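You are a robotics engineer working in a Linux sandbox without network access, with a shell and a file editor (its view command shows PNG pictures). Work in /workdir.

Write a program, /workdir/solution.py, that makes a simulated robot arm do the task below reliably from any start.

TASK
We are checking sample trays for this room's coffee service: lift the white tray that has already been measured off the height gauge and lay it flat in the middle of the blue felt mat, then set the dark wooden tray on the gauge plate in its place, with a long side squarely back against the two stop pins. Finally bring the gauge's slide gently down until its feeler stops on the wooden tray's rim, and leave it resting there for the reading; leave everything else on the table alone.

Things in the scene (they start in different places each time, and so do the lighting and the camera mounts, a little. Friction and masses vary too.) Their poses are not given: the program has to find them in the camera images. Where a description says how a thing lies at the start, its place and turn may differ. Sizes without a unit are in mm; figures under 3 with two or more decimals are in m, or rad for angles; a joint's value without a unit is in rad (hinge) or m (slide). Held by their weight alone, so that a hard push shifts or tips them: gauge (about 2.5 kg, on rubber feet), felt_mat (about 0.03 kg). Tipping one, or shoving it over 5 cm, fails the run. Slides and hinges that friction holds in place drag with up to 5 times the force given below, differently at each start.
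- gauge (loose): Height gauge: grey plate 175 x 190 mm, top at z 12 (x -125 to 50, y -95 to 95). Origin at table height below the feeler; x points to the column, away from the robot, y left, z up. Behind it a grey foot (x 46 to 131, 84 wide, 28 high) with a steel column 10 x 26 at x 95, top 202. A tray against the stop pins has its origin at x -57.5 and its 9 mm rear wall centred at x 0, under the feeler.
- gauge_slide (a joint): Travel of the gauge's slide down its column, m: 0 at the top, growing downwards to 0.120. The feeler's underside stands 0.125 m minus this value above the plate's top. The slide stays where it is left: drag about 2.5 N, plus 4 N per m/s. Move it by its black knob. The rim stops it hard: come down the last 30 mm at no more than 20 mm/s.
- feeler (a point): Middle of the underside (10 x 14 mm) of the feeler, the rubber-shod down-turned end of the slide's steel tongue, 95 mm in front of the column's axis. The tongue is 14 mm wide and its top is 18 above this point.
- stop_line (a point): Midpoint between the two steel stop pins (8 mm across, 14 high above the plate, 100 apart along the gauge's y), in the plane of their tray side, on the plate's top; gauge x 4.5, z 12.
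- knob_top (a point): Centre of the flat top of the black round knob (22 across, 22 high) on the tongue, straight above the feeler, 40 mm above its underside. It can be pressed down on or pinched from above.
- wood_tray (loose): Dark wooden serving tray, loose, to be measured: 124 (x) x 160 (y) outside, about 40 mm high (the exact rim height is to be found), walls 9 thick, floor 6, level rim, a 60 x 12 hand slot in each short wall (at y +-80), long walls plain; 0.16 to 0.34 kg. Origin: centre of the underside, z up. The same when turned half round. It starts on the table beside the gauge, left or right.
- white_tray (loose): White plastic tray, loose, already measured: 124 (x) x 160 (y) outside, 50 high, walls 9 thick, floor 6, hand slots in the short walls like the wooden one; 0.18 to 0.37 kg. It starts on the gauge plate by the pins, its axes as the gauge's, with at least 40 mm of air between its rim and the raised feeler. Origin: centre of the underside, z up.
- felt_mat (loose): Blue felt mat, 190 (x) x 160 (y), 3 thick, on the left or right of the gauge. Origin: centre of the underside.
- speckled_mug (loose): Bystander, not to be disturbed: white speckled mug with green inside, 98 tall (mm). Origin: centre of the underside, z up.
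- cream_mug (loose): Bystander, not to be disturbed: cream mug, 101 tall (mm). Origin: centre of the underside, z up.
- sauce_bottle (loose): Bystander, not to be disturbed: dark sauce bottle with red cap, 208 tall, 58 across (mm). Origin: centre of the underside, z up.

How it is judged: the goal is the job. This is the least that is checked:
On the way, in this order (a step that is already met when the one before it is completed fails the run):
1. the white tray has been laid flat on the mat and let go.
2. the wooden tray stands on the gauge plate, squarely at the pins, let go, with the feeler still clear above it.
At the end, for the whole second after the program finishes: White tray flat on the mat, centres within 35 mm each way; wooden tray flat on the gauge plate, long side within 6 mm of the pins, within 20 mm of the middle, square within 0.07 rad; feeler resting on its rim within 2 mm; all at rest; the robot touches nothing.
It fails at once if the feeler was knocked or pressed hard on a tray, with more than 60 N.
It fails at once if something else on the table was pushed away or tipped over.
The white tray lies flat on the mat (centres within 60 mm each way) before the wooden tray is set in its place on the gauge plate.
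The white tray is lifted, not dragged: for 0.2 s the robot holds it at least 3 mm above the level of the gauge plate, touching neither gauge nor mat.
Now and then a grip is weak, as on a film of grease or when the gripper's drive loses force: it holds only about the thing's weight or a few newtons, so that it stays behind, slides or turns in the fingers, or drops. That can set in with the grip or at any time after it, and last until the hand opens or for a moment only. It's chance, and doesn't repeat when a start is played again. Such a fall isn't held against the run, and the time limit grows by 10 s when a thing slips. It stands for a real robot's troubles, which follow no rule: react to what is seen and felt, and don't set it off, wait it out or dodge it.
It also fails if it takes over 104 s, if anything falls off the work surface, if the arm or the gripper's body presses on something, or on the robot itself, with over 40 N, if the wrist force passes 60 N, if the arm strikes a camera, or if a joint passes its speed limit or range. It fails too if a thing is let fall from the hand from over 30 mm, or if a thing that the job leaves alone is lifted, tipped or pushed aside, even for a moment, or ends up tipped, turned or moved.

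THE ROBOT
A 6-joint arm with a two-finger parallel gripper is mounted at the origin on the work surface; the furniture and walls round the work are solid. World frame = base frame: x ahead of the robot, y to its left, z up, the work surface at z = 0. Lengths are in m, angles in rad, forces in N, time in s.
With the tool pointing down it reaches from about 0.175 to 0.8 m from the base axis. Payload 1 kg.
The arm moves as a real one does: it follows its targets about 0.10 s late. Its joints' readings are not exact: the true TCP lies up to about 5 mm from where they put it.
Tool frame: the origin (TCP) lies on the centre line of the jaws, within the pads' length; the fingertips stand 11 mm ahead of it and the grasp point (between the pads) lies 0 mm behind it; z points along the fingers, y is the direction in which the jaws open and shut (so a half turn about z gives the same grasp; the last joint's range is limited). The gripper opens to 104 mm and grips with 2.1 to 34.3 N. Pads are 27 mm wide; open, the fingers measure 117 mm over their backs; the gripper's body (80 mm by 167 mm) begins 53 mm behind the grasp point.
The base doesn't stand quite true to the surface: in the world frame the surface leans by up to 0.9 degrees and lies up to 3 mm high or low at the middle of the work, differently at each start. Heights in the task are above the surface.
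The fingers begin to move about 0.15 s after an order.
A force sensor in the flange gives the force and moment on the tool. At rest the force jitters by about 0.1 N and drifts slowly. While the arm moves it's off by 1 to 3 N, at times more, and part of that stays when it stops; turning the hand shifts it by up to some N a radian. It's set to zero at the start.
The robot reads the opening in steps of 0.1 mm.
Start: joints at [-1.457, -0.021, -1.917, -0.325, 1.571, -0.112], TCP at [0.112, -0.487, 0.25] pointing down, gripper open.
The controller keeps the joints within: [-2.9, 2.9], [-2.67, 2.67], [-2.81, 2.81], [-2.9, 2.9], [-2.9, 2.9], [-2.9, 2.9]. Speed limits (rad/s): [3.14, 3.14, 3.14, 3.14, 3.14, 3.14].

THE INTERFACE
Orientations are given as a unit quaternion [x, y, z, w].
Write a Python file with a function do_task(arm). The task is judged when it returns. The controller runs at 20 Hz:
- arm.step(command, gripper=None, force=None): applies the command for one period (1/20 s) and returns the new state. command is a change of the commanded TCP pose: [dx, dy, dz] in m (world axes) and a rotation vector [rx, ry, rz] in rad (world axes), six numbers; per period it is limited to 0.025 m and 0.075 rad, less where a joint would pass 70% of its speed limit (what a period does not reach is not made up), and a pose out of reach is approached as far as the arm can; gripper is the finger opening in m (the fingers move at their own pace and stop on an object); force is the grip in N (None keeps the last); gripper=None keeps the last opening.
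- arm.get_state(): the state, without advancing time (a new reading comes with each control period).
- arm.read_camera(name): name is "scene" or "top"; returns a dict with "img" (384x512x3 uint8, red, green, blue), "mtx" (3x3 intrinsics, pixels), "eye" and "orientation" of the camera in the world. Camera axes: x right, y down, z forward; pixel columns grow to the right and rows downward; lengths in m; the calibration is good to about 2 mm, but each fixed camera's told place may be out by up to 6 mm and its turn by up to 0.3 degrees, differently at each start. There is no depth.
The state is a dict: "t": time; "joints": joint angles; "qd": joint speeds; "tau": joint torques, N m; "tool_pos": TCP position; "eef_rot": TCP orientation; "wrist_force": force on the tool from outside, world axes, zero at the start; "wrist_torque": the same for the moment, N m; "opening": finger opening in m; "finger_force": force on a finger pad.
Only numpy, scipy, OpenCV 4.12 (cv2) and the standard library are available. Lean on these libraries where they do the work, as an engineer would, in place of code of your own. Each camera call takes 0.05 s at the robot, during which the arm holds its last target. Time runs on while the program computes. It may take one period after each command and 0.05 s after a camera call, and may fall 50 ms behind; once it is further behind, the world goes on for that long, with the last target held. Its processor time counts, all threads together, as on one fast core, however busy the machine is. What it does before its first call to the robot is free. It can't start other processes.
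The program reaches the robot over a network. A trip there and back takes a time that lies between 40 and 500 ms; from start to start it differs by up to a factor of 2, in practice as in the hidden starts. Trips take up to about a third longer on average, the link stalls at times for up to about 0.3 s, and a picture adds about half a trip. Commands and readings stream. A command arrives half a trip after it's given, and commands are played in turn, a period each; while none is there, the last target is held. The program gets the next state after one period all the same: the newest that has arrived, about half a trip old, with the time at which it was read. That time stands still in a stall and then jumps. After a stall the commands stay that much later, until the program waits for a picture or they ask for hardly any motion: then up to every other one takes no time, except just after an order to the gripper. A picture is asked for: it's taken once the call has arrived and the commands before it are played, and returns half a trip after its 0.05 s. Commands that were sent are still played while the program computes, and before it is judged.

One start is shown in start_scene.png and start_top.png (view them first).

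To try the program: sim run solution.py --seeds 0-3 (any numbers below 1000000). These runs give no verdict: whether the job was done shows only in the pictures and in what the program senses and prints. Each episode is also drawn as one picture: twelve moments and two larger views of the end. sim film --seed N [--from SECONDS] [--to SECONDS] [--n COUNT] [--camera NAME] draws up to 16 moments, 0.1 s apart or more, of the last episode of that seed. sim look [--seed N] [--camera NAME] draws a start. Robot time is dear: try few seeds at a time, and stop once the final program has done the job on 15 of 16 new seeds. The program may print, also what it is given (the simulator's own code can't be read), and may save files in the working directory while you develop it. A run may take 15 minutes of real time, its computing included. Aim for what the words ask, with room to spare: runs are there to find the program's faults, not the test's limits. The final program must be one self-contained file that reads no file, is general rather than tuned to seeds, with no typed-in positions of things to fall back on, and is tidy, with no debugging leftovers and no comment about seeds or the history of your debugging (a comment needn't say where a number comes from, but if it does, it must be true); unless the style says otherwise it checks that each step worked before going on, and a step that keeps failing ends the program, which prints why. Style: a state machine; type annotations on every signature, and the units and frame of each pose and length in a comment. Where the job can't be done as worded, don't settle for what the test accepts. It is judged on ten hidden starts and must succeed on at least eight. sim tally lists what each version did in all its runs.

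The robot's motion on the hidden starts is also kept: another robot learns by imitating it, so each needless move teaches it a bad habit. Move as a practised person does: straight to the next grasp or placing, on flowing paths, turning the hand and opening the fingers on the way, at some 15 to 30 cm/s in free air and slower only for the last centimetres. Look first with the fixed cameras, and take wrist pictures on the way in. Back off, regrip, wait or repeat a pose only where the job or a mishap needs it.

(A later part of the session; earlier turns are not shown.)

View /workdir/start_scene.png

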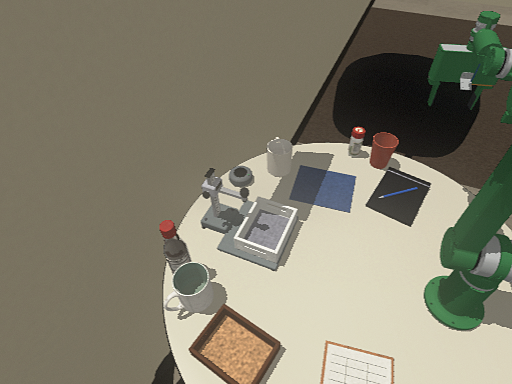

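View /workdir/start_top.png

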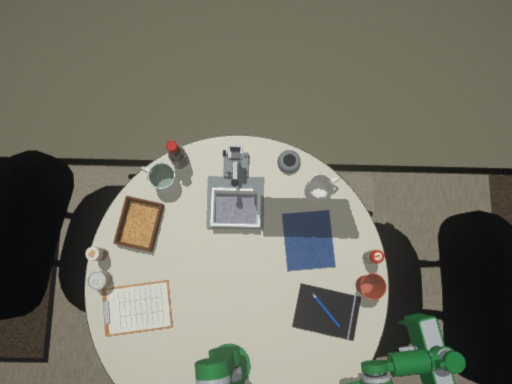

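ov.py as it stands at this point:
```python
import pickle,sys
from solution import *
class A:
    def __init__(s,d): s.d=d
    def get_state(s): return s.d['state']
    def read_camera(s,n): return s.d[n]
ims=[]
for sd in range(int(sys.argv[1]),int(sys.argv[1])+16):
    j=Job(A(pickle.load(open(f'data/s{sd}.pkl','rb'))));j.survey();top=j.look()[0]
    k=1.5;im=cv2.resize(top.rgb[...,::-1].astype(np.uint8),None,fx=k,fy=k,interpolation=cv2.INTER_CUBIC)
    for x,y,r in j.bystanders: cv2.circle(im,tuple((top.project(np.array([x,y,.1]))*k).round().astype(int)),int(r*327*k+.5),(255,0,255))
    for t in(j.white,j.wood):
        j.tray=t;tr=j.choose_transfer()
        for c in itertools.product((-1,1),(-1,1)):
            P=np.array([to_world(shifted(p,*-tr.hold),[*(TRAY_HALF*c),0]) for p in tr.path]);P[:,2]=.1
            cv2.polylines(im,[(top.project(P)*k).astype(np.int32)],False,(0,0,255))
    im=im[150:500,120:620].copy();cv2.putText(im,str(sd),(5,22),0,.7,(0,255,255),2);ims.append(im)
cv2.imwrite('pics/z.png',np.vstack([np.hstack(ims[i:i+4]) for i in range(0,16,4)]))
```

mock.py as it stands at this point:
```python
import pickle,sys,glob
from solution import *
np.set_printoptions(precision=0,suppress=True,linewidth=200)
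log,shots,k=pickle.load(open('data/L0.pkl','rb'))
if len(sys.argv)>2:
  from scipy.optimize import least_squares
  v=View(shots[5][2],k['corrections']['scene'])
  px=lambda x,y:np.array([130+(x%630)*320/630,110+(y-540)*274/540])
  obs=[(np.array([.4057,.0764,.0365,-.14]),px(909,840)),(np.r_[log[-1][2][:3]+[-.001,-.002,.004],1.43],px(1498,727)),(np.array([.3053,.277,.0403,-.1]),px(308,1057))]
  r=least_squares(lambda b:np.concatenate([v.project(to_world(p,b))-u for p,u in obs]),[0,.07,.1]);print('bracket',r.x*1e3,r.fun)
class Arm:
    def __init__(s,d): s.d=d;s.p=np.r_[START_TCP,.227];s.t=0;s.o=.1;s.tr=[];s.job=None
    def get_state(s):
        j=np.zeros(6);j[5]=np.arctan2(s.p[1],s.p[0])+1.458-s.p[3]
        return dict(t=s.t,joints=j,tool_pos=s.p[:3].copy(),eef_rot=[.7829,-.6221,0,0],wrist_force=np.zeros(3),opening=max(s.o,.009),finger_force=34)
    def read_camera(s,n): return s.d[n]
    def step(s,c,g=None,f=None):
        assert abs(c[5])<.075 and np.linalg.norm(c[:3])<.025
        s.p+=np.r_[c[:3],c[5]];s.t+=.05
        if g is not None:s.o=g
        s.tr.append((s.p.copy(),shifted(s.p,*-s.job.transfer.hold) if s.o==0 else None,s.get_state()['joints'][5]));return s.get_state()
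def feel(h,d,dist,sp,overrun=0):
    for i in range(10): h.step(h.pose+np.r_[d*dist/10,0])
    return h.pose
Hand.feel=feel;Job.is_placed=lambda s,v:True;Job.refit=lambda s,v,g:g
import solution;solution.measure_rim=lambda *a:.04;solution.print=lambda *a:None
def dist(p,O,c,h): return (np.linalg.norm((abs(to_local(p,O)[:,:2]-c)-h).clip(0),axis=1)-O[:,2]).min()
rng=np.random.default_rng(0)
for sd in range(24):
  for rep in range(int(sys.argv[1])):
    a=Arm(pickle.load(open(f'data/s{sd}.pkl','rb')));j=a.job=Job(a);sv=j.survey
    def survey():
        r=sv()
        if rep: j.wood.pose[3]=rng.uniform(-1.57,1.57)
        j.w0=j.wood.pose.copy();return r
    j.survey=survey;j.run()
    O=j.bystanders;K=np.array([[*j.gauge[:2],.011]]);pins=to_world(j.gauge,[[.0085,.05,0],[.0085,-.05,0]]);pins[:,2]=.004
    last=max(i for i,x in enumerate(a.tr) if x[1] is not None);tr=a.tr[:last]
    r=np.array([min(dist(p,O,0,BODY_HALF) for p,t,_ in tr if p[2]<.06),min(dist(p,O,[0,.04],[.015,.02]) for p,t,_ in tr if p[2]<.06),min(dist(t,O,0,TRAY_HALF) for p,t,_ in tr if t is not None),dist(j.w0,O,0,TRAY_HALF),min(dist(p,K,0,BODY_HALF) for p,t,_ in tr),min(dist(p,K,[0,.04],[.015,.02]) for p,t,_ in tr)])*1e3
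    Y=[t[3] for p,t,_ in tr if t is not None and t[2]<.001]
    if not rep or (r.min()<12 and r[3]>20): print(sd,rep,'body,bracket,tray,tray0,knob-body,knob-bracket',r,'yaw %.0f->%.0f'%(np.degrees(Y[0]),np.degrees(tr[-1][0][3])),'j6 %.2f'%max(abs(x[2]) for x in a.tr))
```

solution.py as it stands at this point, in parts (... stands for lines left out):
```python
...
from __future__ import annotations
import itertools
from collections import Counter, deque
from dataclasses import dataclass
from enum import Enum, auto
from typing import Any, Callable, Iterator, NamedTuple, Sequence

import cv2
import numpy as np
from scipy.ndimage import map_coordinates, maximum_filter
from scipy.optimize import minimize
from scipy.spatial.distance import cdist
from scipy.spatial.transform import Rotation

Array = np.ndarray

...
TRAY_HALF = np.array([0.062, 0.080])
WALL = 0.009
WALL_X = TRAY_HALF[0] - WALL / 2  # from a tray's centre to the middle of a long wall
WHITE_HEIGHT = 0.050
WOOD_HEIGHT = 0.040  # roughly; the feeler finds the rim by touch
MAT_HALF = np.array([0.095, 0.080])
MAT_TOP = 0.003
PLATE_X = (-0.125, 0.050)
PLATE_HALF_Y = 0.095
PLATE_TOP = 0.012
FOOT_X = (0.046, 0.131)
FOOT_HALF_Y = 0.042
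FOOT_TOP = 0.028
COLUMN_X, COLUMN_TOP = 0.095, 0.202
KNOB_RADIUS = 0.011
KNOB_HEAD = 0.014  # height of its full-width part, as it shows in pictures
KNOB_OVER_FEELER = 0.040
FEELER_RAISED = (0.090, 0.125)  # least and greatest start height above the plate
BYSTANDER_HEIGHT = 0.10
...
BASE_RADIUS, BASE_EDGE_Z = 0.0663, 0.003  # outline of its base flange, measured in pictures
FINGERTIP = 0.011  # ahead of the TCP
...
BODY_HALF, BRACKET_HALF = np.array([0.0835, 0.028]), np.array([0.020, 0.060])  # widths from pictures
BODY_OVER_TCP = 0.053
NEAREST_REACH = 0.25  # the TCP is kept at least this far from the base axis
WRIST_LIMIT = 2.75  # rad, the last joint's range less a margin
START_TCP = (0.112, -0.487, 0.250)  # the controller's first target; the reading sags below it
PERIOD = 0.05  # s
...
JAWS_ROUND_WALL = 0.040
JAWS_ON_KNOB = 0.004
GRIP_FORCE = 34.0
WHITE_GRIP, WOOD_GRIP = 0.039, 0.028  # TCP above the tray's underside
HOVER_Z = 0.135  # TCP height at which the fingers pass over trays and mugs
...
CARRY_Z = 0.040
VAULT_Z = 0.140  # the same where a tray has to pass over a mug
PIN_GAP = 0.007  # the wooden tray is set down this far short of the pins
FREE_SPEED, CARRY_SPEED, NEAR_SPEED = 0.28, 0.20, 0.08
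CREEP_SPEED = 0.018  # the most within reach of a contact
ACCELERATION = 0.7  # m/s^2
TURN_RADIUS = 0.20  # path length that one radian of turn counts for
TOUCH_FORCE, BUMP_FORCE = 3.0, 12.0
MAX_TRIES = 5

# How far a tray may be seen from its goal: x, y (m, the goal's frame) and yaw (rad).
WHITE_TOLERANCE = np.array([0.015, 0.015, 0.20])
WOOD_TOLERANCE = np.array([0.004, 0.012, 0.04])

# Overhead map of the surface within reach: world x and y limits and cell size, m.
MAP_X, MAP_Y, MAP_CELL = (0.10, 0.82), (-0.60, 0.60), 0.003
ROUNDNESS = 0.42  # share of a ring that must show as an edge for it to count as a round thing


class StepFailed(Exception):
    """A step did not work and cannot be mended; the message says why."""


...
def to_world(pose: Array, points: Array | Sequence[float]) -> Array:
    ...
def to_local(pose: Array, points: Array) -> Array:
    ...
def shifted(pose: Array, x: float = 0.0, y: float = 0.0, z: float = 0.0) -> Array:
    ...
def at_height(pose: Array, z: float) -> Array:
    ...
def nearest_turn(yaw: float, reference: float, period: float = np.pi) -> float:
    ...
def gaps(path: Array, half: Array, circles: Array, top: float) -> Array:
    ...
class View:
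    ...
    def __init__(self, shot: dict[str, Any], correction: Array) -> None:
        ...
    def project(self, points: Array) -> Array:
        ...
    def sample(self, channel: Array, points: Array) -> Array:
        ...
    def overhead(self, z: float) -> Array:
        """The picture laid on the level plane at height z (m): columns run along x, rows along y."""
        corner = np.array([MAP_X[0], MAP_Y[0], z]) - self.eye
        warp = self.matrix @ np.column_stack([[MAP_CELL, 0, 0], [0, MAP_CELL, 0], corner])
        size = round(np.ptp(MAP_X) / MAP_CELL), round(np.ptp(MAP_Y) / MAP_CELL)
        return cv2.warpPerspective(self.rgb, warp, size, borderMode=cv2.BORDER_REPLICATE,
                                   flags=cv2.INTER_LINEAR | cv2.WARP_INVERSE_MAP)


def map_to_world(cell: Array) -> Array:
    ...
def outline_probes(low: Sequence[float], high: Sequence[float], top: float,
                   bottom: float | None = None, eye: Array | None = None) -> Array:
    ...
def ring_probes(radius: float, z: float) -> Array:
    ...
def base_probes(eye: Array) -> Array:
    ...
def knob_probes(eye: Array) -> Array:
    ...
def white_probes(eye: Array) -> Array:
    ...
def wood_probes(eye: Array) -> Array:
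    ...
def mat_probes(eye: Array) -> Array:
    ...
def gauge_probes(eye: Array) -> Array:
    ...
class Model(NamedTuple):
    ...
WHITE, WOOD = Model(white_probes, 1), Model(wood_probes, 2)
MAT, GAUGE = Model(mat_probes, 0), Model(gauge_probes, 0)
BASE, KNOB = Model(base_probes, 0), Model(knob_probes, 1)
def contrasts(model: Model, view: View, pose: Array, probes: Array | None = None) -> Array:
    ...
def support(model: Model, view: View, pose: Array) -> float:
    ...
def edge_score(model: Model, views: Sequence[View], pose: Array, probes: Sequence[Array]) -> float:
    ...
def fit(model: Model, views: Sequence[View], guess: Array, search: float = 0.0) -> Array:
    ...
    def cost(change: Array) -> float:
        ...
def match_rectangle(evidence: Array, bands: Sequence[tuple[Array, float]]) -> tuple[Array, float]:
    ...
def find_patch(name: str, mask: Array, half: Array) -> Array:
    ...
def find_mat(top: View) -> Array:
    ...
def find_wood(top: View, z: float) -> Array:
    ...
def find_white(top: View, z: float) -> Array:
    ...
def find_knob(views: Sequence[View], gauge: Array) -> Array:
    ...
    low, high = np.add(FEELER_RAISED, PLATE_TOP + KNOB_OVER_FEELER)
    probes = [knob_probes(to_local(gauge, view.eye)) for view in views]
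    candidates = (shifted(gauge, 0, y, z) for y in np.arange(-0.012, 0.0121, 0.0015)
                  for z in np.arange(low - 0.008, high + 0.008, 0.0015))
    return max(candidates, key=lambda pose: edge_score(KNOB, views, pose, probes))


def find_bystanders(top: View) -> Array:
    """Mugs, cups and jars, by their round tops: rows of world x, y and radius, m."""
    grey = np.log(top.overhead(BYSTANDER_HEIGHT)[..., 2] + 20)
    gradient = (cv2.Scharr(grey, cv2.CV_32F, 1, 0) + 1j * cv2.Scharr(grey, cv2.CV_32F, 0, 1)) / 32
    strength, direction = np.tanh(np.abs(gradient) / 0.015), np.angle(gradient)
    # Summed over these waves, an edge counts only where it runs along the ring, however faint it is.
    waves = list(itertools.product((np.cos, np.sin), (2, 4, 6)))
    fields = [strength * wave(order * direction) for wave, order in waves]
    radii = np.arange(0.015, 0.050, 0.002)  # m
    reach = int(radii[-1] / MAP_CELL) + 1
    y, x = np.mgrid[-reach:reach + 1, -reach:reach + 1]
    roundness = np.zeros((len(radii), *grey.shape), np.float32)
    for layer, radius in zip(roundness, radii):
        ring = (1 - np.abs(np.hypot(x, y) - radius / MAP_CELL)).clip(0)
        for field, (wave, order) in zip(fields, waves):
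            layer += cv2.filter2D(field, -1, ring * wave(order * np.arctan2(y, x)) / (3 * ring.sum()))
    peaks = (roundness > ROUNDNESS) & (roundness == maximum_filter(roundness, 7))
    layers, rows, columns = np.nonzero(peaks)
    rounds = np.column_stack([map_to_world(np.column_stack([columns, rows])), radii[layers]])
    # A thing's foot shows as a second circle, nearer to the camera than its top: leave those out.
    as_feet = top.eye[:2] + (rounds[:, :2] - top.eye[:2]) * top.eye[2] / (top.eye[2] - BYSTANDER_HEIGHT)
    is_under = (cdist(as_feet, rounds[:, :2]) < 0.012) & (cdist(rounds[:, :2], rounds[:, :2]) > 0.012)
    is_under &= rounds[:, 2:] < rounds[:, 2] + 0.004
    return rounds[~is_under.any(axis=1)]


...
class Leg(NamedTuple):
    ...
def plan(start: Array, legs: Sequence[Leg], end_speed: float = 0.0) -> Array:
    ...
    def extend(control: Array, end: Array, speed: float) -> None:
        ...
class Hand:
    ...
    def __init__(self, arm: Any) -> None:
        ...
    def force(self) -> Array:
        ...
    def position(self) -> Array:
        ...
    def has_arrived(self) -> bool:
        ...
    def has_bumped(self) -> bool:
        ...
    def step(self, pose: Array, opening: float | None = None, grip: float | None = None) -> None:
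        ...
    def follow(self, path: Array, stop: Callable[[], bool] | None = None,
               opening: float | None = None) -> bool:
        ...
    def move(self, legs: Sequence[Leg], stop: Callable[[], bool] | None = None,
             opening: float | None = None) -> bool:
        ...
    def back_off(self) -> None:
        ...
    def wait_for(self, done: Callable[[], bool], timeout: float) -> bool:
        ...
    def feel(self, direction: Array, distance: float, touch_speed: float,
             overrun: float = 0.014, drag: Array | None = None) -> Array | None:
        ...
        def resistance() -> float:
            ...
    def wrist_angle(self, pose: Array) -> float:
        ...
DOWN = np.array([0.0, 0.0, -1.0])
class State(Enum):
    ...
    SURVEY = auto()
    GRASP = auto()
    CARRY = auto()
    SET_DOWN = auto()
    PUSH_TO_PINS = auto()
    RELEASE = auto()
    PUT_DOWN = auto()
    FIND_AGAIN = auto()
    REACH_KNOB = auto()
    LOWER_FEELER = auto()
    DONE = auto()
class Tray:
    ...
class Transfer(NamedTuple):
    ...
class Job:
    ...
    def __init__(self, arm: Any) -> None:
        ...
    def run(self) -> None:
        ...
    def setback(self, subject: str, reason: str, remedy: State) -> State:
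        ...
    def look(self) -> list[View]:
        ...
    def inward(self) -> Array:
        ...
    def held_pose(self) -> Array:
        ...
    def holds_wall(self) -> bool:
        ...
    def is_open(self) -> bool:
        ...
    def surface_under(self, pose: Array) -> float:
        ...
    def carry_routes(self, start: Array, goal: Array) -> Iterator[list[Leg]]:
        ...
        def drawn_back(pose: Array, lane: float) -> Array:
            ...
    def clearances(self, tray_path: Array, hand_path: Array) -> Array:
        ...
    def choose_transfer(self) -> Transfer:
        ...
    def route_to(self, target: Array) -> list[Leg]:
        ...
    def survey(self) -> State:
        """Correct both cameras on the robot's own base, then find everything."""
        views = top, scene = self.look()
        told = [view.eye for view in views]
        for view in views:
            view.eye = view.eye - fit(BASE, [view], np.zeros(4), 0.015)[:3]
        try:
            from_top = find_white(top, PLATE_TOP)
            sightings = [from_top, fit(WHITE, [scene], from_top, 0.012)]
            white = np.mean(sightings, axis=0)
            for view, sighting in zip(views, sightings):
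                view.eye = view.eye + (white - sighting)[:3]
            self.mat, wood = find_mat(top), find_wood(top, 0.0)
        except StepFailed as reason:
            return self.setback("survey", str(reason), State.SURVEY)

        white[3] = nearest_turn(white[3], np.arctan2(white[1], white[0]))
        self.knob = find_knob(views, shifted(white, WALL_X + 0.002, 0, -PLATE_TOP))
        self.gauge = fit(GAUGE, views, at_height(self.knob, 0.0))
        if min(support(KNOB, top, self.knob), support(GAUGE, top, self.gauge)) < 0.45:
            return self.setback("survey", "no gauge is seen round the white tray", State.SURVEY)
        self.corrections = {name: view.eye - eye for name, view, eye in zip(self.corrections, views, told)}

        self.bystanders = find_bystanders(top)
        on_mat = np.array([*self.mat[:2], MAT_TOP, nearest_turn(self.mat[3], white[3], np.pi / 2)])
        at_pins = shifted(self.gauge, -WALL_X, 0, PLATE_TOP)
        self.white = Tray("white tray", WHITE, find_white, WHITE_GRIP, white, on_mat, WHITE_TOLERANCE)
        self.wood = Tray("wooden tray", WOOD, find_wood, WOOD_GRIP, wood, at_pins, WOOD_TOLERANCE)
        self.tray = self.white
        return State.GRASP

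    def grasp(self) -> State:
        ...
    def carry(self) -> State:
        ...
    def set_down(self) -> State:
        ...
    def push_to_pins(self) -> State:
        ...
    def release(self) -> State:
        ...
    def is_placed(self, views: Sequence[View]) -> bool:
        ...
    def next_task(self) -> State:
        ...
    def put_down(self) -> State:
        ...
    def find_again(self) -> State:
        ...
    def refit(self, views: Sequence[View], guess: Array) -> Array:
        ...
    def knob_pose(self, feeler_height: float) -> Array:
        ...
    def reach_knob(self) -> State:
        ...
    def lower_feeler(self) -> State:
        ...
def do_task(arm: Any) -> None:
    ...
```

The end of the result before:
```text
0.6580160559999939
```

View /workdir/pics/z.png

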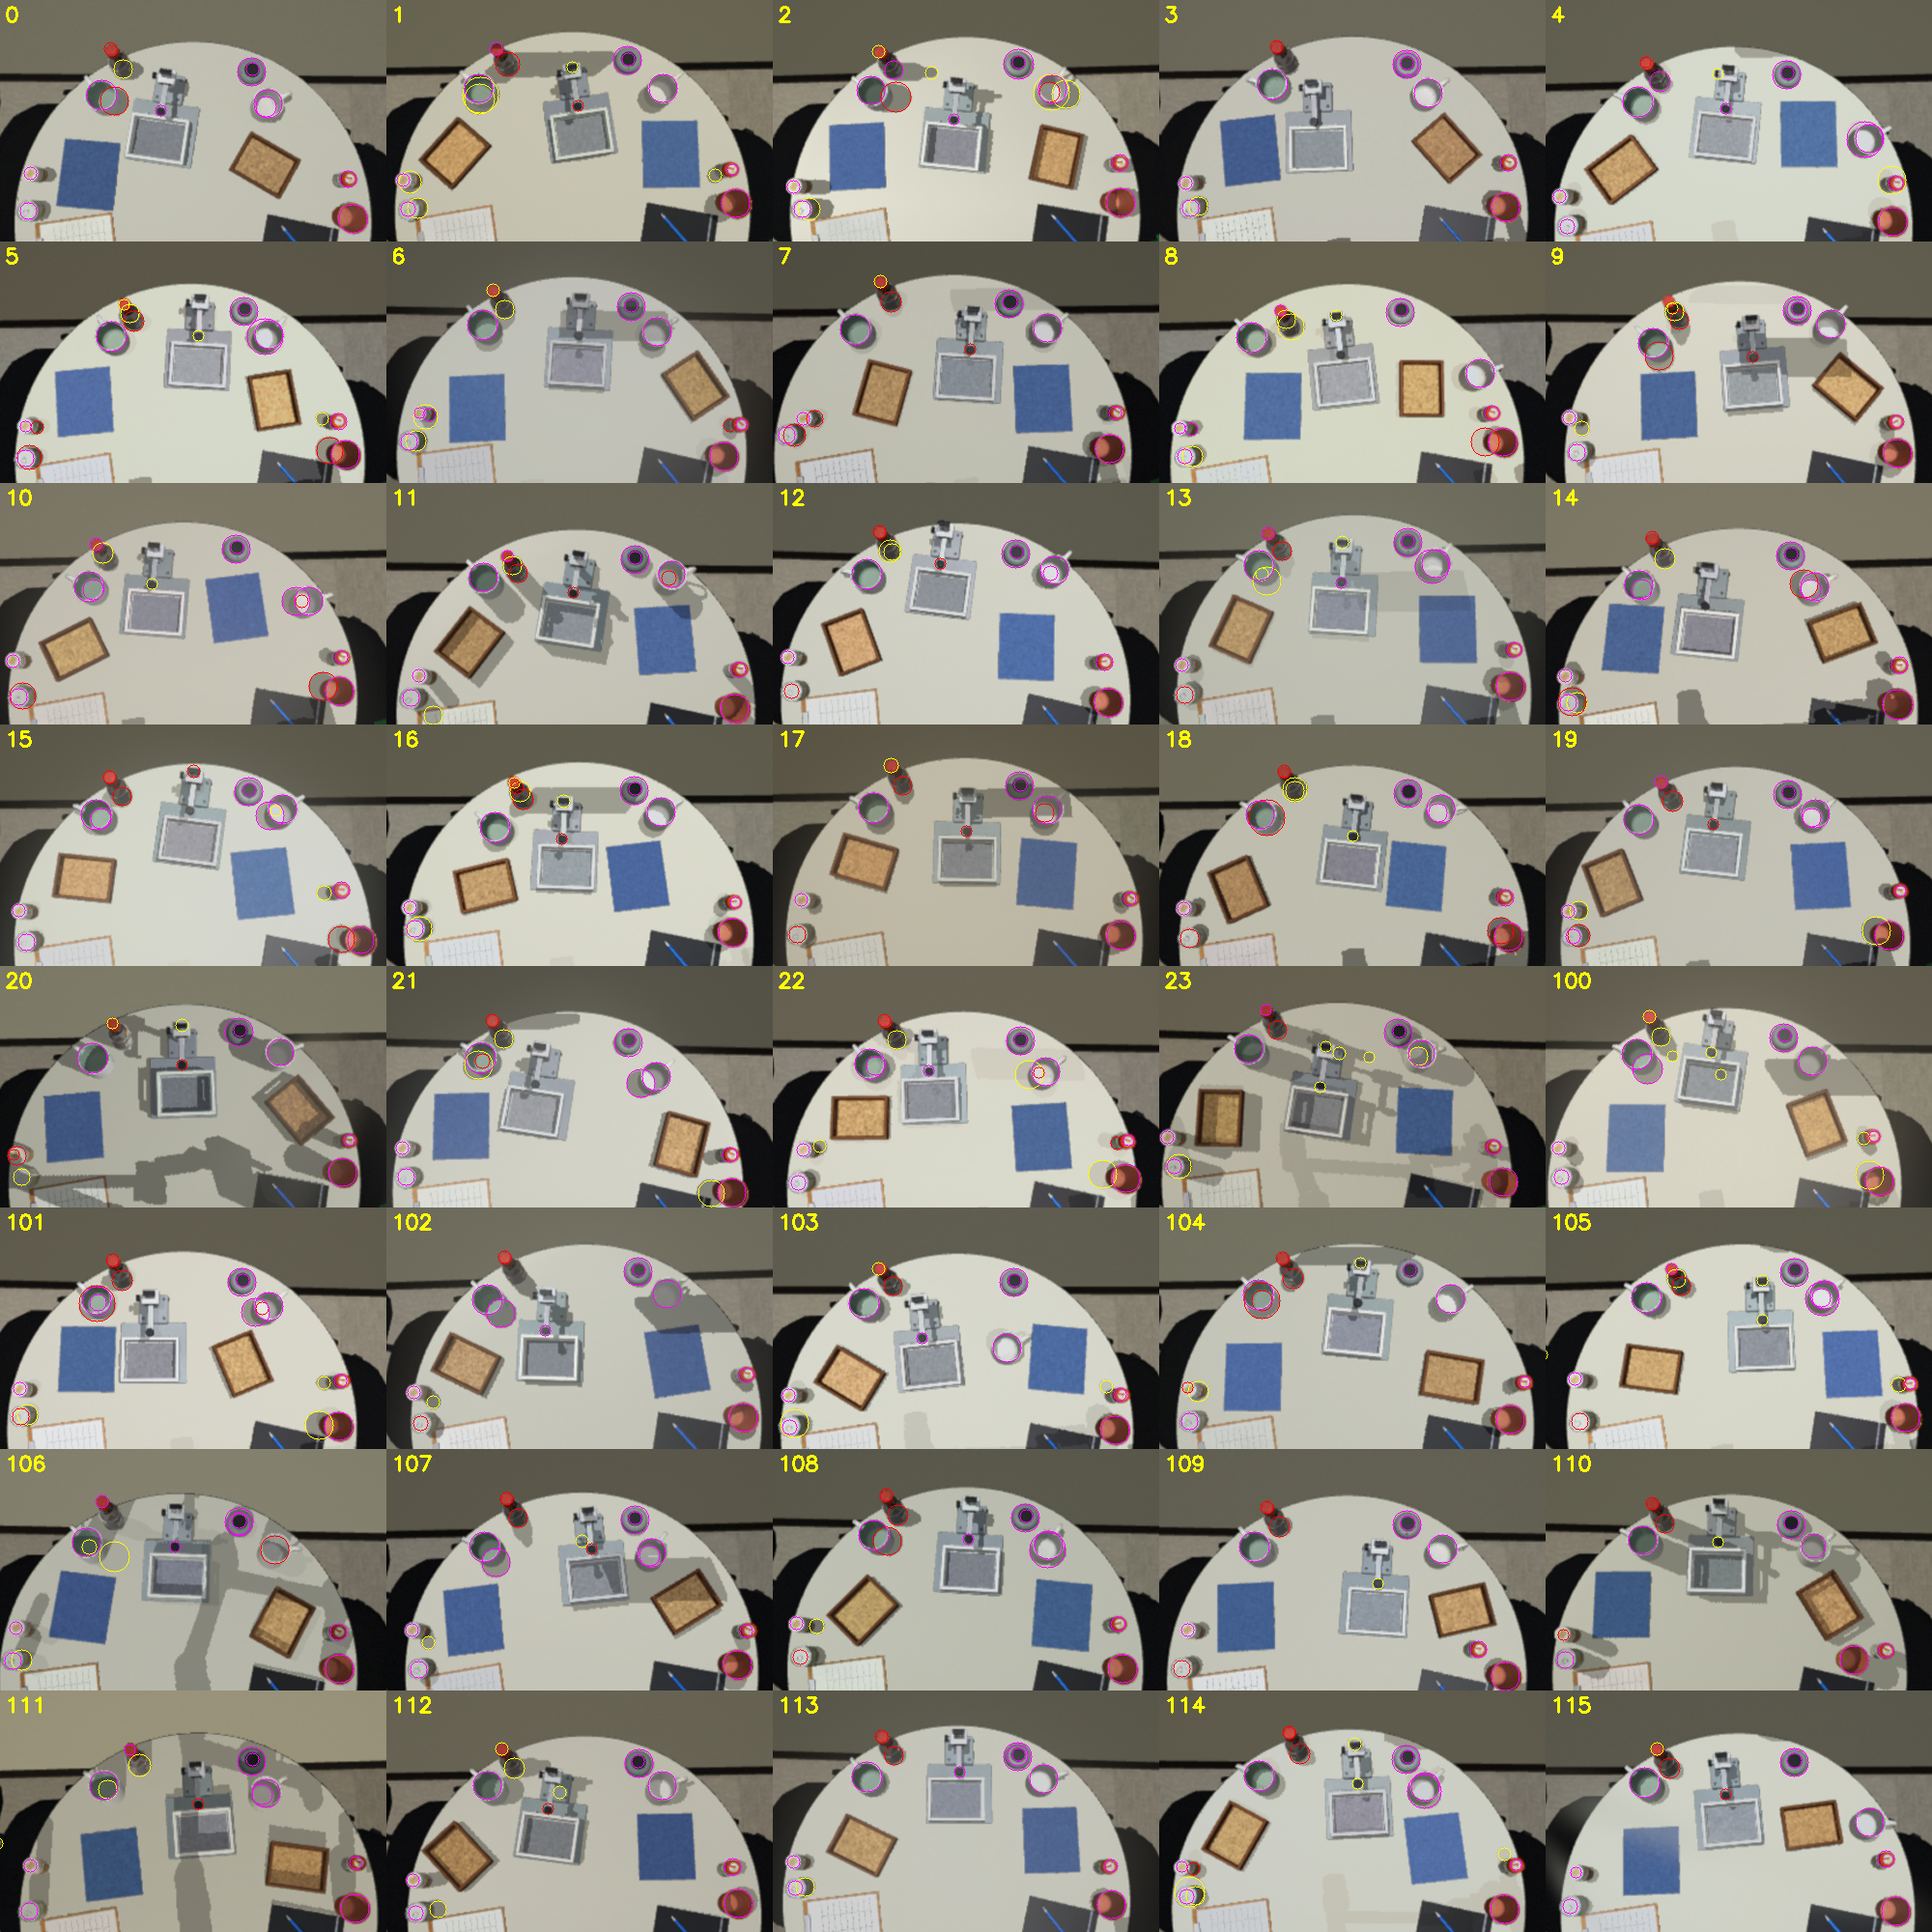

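```bash
cd /workdir; python - <<'E'
s=open('head.py').read()
s=s[:s.index('def find_bystanders')]+'''def direction_waves(angle: Array) -> Array:
    """Six waves of an angle (rad). Their dot product for two angles is 1 if parallel, else small."""
    return np.array([wave(order * angle) for wave in (np.cos, np.sin) for order in (2, 4, 6)]) / 3 ** 0.5


def ring_spectrum(radius: float) -> Array:
    """Fourier transform of the filter for edges that run round a ring of `radius` (m) in a map."""
    x, y = np.meshgrid(*(fft.fftfreq(size, 1 / size).astype(np.float32) for size in MAP_SIZE))
    ring = (1 - np.abs(np.hypot(x, y) - float(radius) / MAP_CELL)).clip(0)
    return fft.rfft2(direction_waves(np.arctan2(y, x)) * ring / ring.sum())


RING_RADII = np.arange(0.015, 0.050, 0.002)  # m
RING_SPECTRA = [ring_spectrum(radius) for radius in RING_RADII]


def find_round_things(top: View) -> Array:
    """Mugs, cups and jars, by their round tops, however faint: rows of world x, y and radius, m."""
    grey = np.log(top.overhead(BYSTANDER_HEIGHT)[..., 2] + 20)
    slope, direction = cv2.cartToPolar(cv2.Scharr(grey, -1, 1, 0), cv2.Scharr(grey, -1, 0, 1))
    edges = fft.rfft2(np.tanh(2 * slope) * direction_waves(direction))
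    roundness = np.array([fft.irfft2((edges * ring).sum(axis=0), grey.shape) for ring in RING_SPECTRA])
    peaks = (roundness > ROUNDNESS) & (roundness == maximum_filter(roundness, 7))
    layers, rows, columns = np.nonzero(peaks)
    centres, radii = map_to_world(np.column_stack([columns, rows])), RING_RADII[layers]
    # A thing's foot and its shadow show as weaker rings that overlap its top: leave those out.
    overlaps = cdist(centres, centres) < radii[:, None] + radii - 0.005
    is_weaker = roundness[peaks][:, None] < roundness[peaks] - 0.06
    is_echo = overlaps & is_weaker & (radii[:, None] < radii + 0.007)
    return np.column_stack([centres, radii])[~is_echo.any(axis=1)]

'''
s=s.replace("from scipy.ndimage","from scipy import fft\nfrom scipy.ndimage").replace("ROUNDNESS = 0.42","MAP_SIZE = round(np.ptp(MAP_X) / MAP_CELL), round(np.ptp(MAP_Y) / MAP_CELL)  # columns, rows\nROUNDNESS = 0.48")
s=s.replace("        size = round(np.ptp(MAP_X) / MAP_CELL), round(np.ptp(MAP_Y) / MAP_CELL)\n","").replace("warp, size,","warp, MAP_SIZE,")
open('head.py','w').write(s)
s=open('tail.py').read()
s=s.replace('''        self.bystanders = find_bystanders(top)
''','''        rounds = find_round_things(top)
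        gauge_half = np.array([FOOT_X[1], PLATE_HALF_Y])
        for pose, half in ((self.gauge, gauge_half), (self.mat, MAT_HALF), (wood, TRAY_HALF)):
            rounds = rounds[np.any(np.abs(to_local(pose, rounds)[:, :2]) > half, axis=1)]
        self.bystanders = rounds
''')
open('tail.py','w').write(s)
E
cat head.py tail.py > solution.py
python - <<'E'
s=open('/workdir/mock.py').read()
s=s[:s.index('rng=np')].replace("overrun=0)","overrun=0,drag=None)")+'''
import time
Job.lower_feeler=lambda s:State.DONE
rng=np.random.default_rng(0)
for sd in list(range(24))+list(range(100,116)):
  out=[]
  for rep in range(2):
    a=Arm(pickle.load(open(f'data/s{sd}.pkl','rb')));j=a.job=Job(a);sv=j.survey;ct=j.choose_transfer;info=[]
    def survey():
        t=time.process_time();r=sv();j.ts=time.process_time()-t
        if rep:
            for k in range(3000):
                m=np.array([[rng.uniform(.4,.52),rng.uniform(-.27,.27),.045]])
                if min(dist(p,m,0,h) for p,h in((j.gauge,[.13,.095]),(j.mat,MAT_HALF),(j.wood.pose,TRAY_HALF)))>.025: j.bystanders=np.vstack([j.bystanders,m]);break
        return r
    def choose():
        t=time.process_time();tr=ct();j.tc=time.process_time()-t;tp=np.array([shifted(p,*-tr.hold) for p in tr.path])
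        info.append('%3.0fmm %.1fs z%3.0f turn%4.0f'%(j.clearances(tp,tr.path).min()*1e3,len(tp)*.05,tp[:,2].max()*1e3,np.degrees(tp[-1,3]-tp[0,3])));return tr
    j.survey=survey;j.choose_transfer=choose;j.run()
    out.append(' / '.join(info)+(' STOP' if len(info)<2 else '')+' r%.2f j%.1f'%(min([np.hypot(*x[0][:2]) for x in a.tr]+[9]),max([abs(x[2]) for x in a.tr]+[0])))
  print('%3d %.2f %.2f'%(sd,j.ts,j.tc),' || '.join(out))
'''
open('/workdir/mock.py','w').write(s)
E
python mock.py; python ov.py 100
```

View /workdir/pics/z.png

```text
  0 0.25 0.04  21mm 2.0s z 40 turn   4 /  27mm 2.6s z 40 turn  22 r0.32 j2.3 ||  21mm 2.0s z 40 turn   4 /  26mm 3.1s z 40 turn  22 r0.27 j2.3
  1 0.26 0.04  -1mm 2.2s z 40 turn  -8 /  27mm 3.0s z 40 turn -40 r0.35 j1.3 ||  -1mm 2.2s z 40 turn  -8 /  22mm 3.2s z 40 turn -40 r0.30 j1.3
  2 0.23 0.02  23mm 2.2s z 40 turn   9 /  27mm 3.3s z 40 turn  99 r0.32 j2.1 ||  23mm 2.2s z 40 turn   9 /   4mm 4.2s z140 turn -81 r0.28 j2.1
  3 0.24 0.04  24mm 1.9s z 40 turn   5 /  26mm 3.2s z 40 turn  51 r0.28 j2.0 ||  24mm 1.9s z 40 turn   5 /  25mm 4.2s z140 turn  51 r0.29 j2.0
  4 0.24 0.05   6mm 2.1s z 40 turn   6 /  28mm 2.7s z 40 turn -43 r0.36 j1.6 ||   6mm 2.1s z 40 turn   6 /  20mm 3.1s z 40 turn -43 r0.29 j1.7
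  5 0.25 0.05   9mm 2.6s z 40 turn   9 /  28mm 2.9s z 40 turn  78 r0.37 j2.4 ||   9mm 3.2s z 40 turn   9 /  28mm 2.9s z 40 turn  78 r0.29 j2.4
  6 0.25 0.05   6mm 2.4s z 40 turn   6 /  27mm 3.1s z 40 turn  53 r0.34 j2.1 ||   6mm 2.4s z 40 turn   6 /  27mm 5.0s z140 turn-127 r0.35 j2.1
  7 0.25 0.04  23mm 2.0s z 40 turn   5 /  17mm 2.9s z 40 turn -79 r0.35 j1.4 ||  23mm 2.0s z 40 turn   5 /  17mm 2.9s z 40 turn -79 r0.35 j1.4
  8 0.28 0.04  22mm 1.9s z 40 turn  -6 /  28mm 3.1s z 40 turn  97 r0.35 j2.0 ||  22mm 1.9s z 40 turn  -6 /  28mm 3.1s z 40 turn  97 r0.35 j2.0
  9 0.25 0.05  21mm 2.1s z 40 turn  -2 /  28mm 2.7s z 40 turn  45 r0.34 j1.9 ||  21mm 2.1s z 40 turn  -2 /  28mm 2.7s z 40 turn  45 r0.34 j1.9
 10 0.23 0.04  22mm 2.1s z 40 turn  12 /  24mm 2.5s z 40 turn -31 r0.33 j1.8 ||  22mm 2.1s z 40 turn  12 /  24mm 2.5s z 40 turn -31 r0.33 j1.8
 11 0.24 0.05  23mm 2.2s z 40 turn  13 /  27mm 2.8s z 40 turn -62 r0.35 j1.6 ||  23mm 2.2s z 40 turn  13 /  25mm 3.9s z140 turn -62 r0.33 j1.7
 12 0.23 0.05  23mm 2.3s z 40 turn   5 /  27mm 3.6s z 40 turn-119 r0.36 j1.6 ||   5mm 2.3s z 40 turn   5 STOP r0.37 j1.6
 13 0.24 0.05  23mm 2.4s z 40 turn   4 /  28mm 3.0s z 40 turn -70 r0.35 j1.6 ||  23mm 2.4s z 40 turn   4 /  28mm 3.0s z 40 turn -70 r0.35 j1.6
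 14 0.24 0.05  21mm 2.0s z 40 turn   3 /  28mm 3.0s z 40 turn -26 r0.31 j2.2 ||  21mm 2.0s z 40 turn   3 /  28mm 3.4s z 40 turn -26 r0.29 j2.2
 15 0.25 0.05  23mm 2.0s z 40 turn  14 /  28mm 2.5s z 40 turn  -1 r0.35 j2.2 ||  23mm 2.0s z 40 turn  14 /  28mm 2.5s z 40 turn  -1 r0.35 j2.2
 16 0.26 0.04  22mm 1.9s z 40 turn   9 /  25mm 2.1s z 40 turn -16 r0.33 j1.8 ||  22mm 1.9s z 40 turn   9 /  25mm 2.1s z 40 turn -16 r0.33 j1.8
 17 0.24 0.05  23mm 2.0s z 40 turn  -4 /  28mm 2.5s z 40 turn  15 r0.35 j2.4 ||  23mm 2.0s z 40 turn  -4 /  28mm 2.5s z 40 turn  15 r0.35 j2.4
 18 0.25 0.04  23mm 1.8s z 40 turn   1 /  27mm 3.7s z 40 turn-122 r0.34 j1.6 ||  23mm 1.8s z 40 turn   1 STOP r0.34 j1.6
 19 0.24 0.03  23mm 2.5s z 40 turn   9 /   6mm 3.6s z 40 turn-120 r0.34 j1.7 ||  23mm 2.5s z 40 turn   9 /  -9mm 3.9s z140 turn  60 r0.34 j1.7
 20 0.24 0.05  24mm 2.5s z 40 turn   3 /  28mm 3.0s z 40 turn  52 r0.37 j2.1 ||  24mm 2.9s z 40 turn   3 /  28mm 3.0s z 40 turn  52 r0.31 j2.1
 21 0.23 0.05  20mm 2.0s z 40 turn  10 /  27mm 3.8s z 40 turn  98 r0.31 j2.1 ||  20mm 2.0s z 40 turn  10 /  14mm 4.1s z 40 turn  98 r0.27 j2.1
 22 0.24 0.05  22mm 2.5s z 40 turn   1 /  19mm 2.1s z 40 turn   2 r0.34 j2.1 ||  22mm 2.8s z 40 turn   1 /  19mm 2.1s z 40 turn   2 r0.31 j2.1
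 23 0.25 0.03  23mm 2.4s z 40 turn   5 /   2mm 3.2s z 40 turn -98 r0.31 j1.7 ||  23mm 2.4s z 40 turn   5 /   2mm 3.3s z 40 turn -98 r0.31 j1.7
100 0.25 0.05  21mm 2.1s z 40 turn   8 /  27mm 3.1s z 40 turn  62 r0.35 j2.2 ||  21mm 2.1s z 40 turn   8 /  28mm 4.8s z140 turn-118 r0.35 j2.1
101 0.25 0.04  24mm 1.8s z 40 turn  -0 /  27mm 2.8s z 40 turn  68 r0.30 j2.3 ||  24mm 1.8s z 40 turn  -0 /  27mm 2.8s z 40 turn  68 r0.30 j2.3
102 0.24 0.04  21mm 2.7s z 40 turn  10 /   5mm 4.0s z 40 turn-156 r0.30 j1.7 ||  21mm 4.0s z140 turn  10 /   5mm 4.0s z 40 turn-156 r0.29 j1.8
103 0.25 0.04  21mm 4.0s z140 turn -12 /   9mm 3.8s z 40 turn-144 r0.28 j1.5 ||  21mm 4.0s z140 turn -12 /   9mm 3.8s z 40 turn-144 r0.28 j1.5
104 0.25 0.05  21mm 2.4s z 40 turn   6 /  27mm 2.4s z 40 turn   4 r0.31 j2.2 ||  21mm 2.4s z 40 turn   6 /  27mm 2.4s z 40 turn   4 r0.31 j2.2
105 0.25 0.04  22mm 2.1s z 40 turn  -0 /  27mm 2.6s z 40 turn  10 r0.34 j2.2 ||  22mm 2.1s z 40 turn  -0 /  27mm 2.7s z 40 turn  10 r0.32 j2.2
106 0.23 0.05  23mm 2.2s z 40 turn  -5 /  27mm 3.6s z 40 turn 118 r0.37 j2.2 ||  23mm 2.2s z 40 turn  -5 STOP r0.37 j2.2
107 0.24 0.03  10mm 2.7s z 40 turn   2 /  21mm 2.7s z 40 turn -26 r0.34 j2.1 ||  10mm 3.1s z 40 turn   2 /  21mm 2.7s z 40 turn -26 r0.30 j2.1
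108 0.24 0.05  23mm 2.4s z 40 turn  -2 /   6mm 2.8s z 40 turn -50 r0.34 j1.5 ||  23mm 2.4s z 40 turn  -2 /   6mm 3.9s z140 turn -50 r0.34 j1.5
109 0.25 0.04  23mm 2.7s z 40 turn   7 STOP r0.35 j2.1 ||  23mm 4.0s z140 turn   7 STOP r0.28 j2.1
110 0.24 0.05  19mm 2.3s z 40 turn   2 /  23mm 3.1s z 40 turn  58 r0.34 j2.1 ||  19mm 2.3s z 40 turn   2 /  25mm 4.8s z140 turn-122 r0.36 j2.1
111 0.23 0.04  22mm 2.2s z 40 turn   3 /  27mm 2.4s z 40 turn  12 r0.31 j1.9 ||  22mm 2.2s z 40 turn   3 /  27mm 2.5s z 40 turn  12 r0.31 j1.9
112 0.25 0.03  24mm 2.6s z 40 turn   9 /  17mm 3.8s z 40 turn-142 r0.31 j1.8 ||  24mm 3.0s z 40 turn   9 /  17mm 3.8s z 40 turn-142 r0.29 j1.8
113 0.25 0.05  23mm 2.4s z 40 turn   1 /  27mm 2.6s z 40 turn  26 r0.35 j2.6 ||  23mm 2.4s z 40 turn   1 /  27mm 2.9s z 40 turn  26 r0.31 j2.6
114 0.25 0.06  22mm 2.2s z 40 turn   3 /  27mm 3.2s z 40 turn -59 r0.35 j1.3 ||  22mm 2.2s z 40 turn   3 /  27mm 4.9s z140 turn 121 r0.36 j1.9
115 0.25 0.05  23mm 2.1s z 40 turn  -3 /   6mm 2.2s z 40 turn  -2 r0.36 j2.0 ||  23mm 2.1s z 40 turn  -3 /   6mm 2.2s z 40 turn  -2 r0.36 j2.0
Traceback (most recent call last):
  File "/workdir/ov.py", line 13, in <module>
    j.tray=t;tr=j.choose_transfer()
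                ~~~~~~~~~~~~~~~~~^^
  File "/workdir/solution.py", line 701, in choose_transfer
    raise StepFailed(f"there is no clear way to take and carry the {tray.name}")
solution.StepFailed: there is no clear way to take and carry the wooden tray
```

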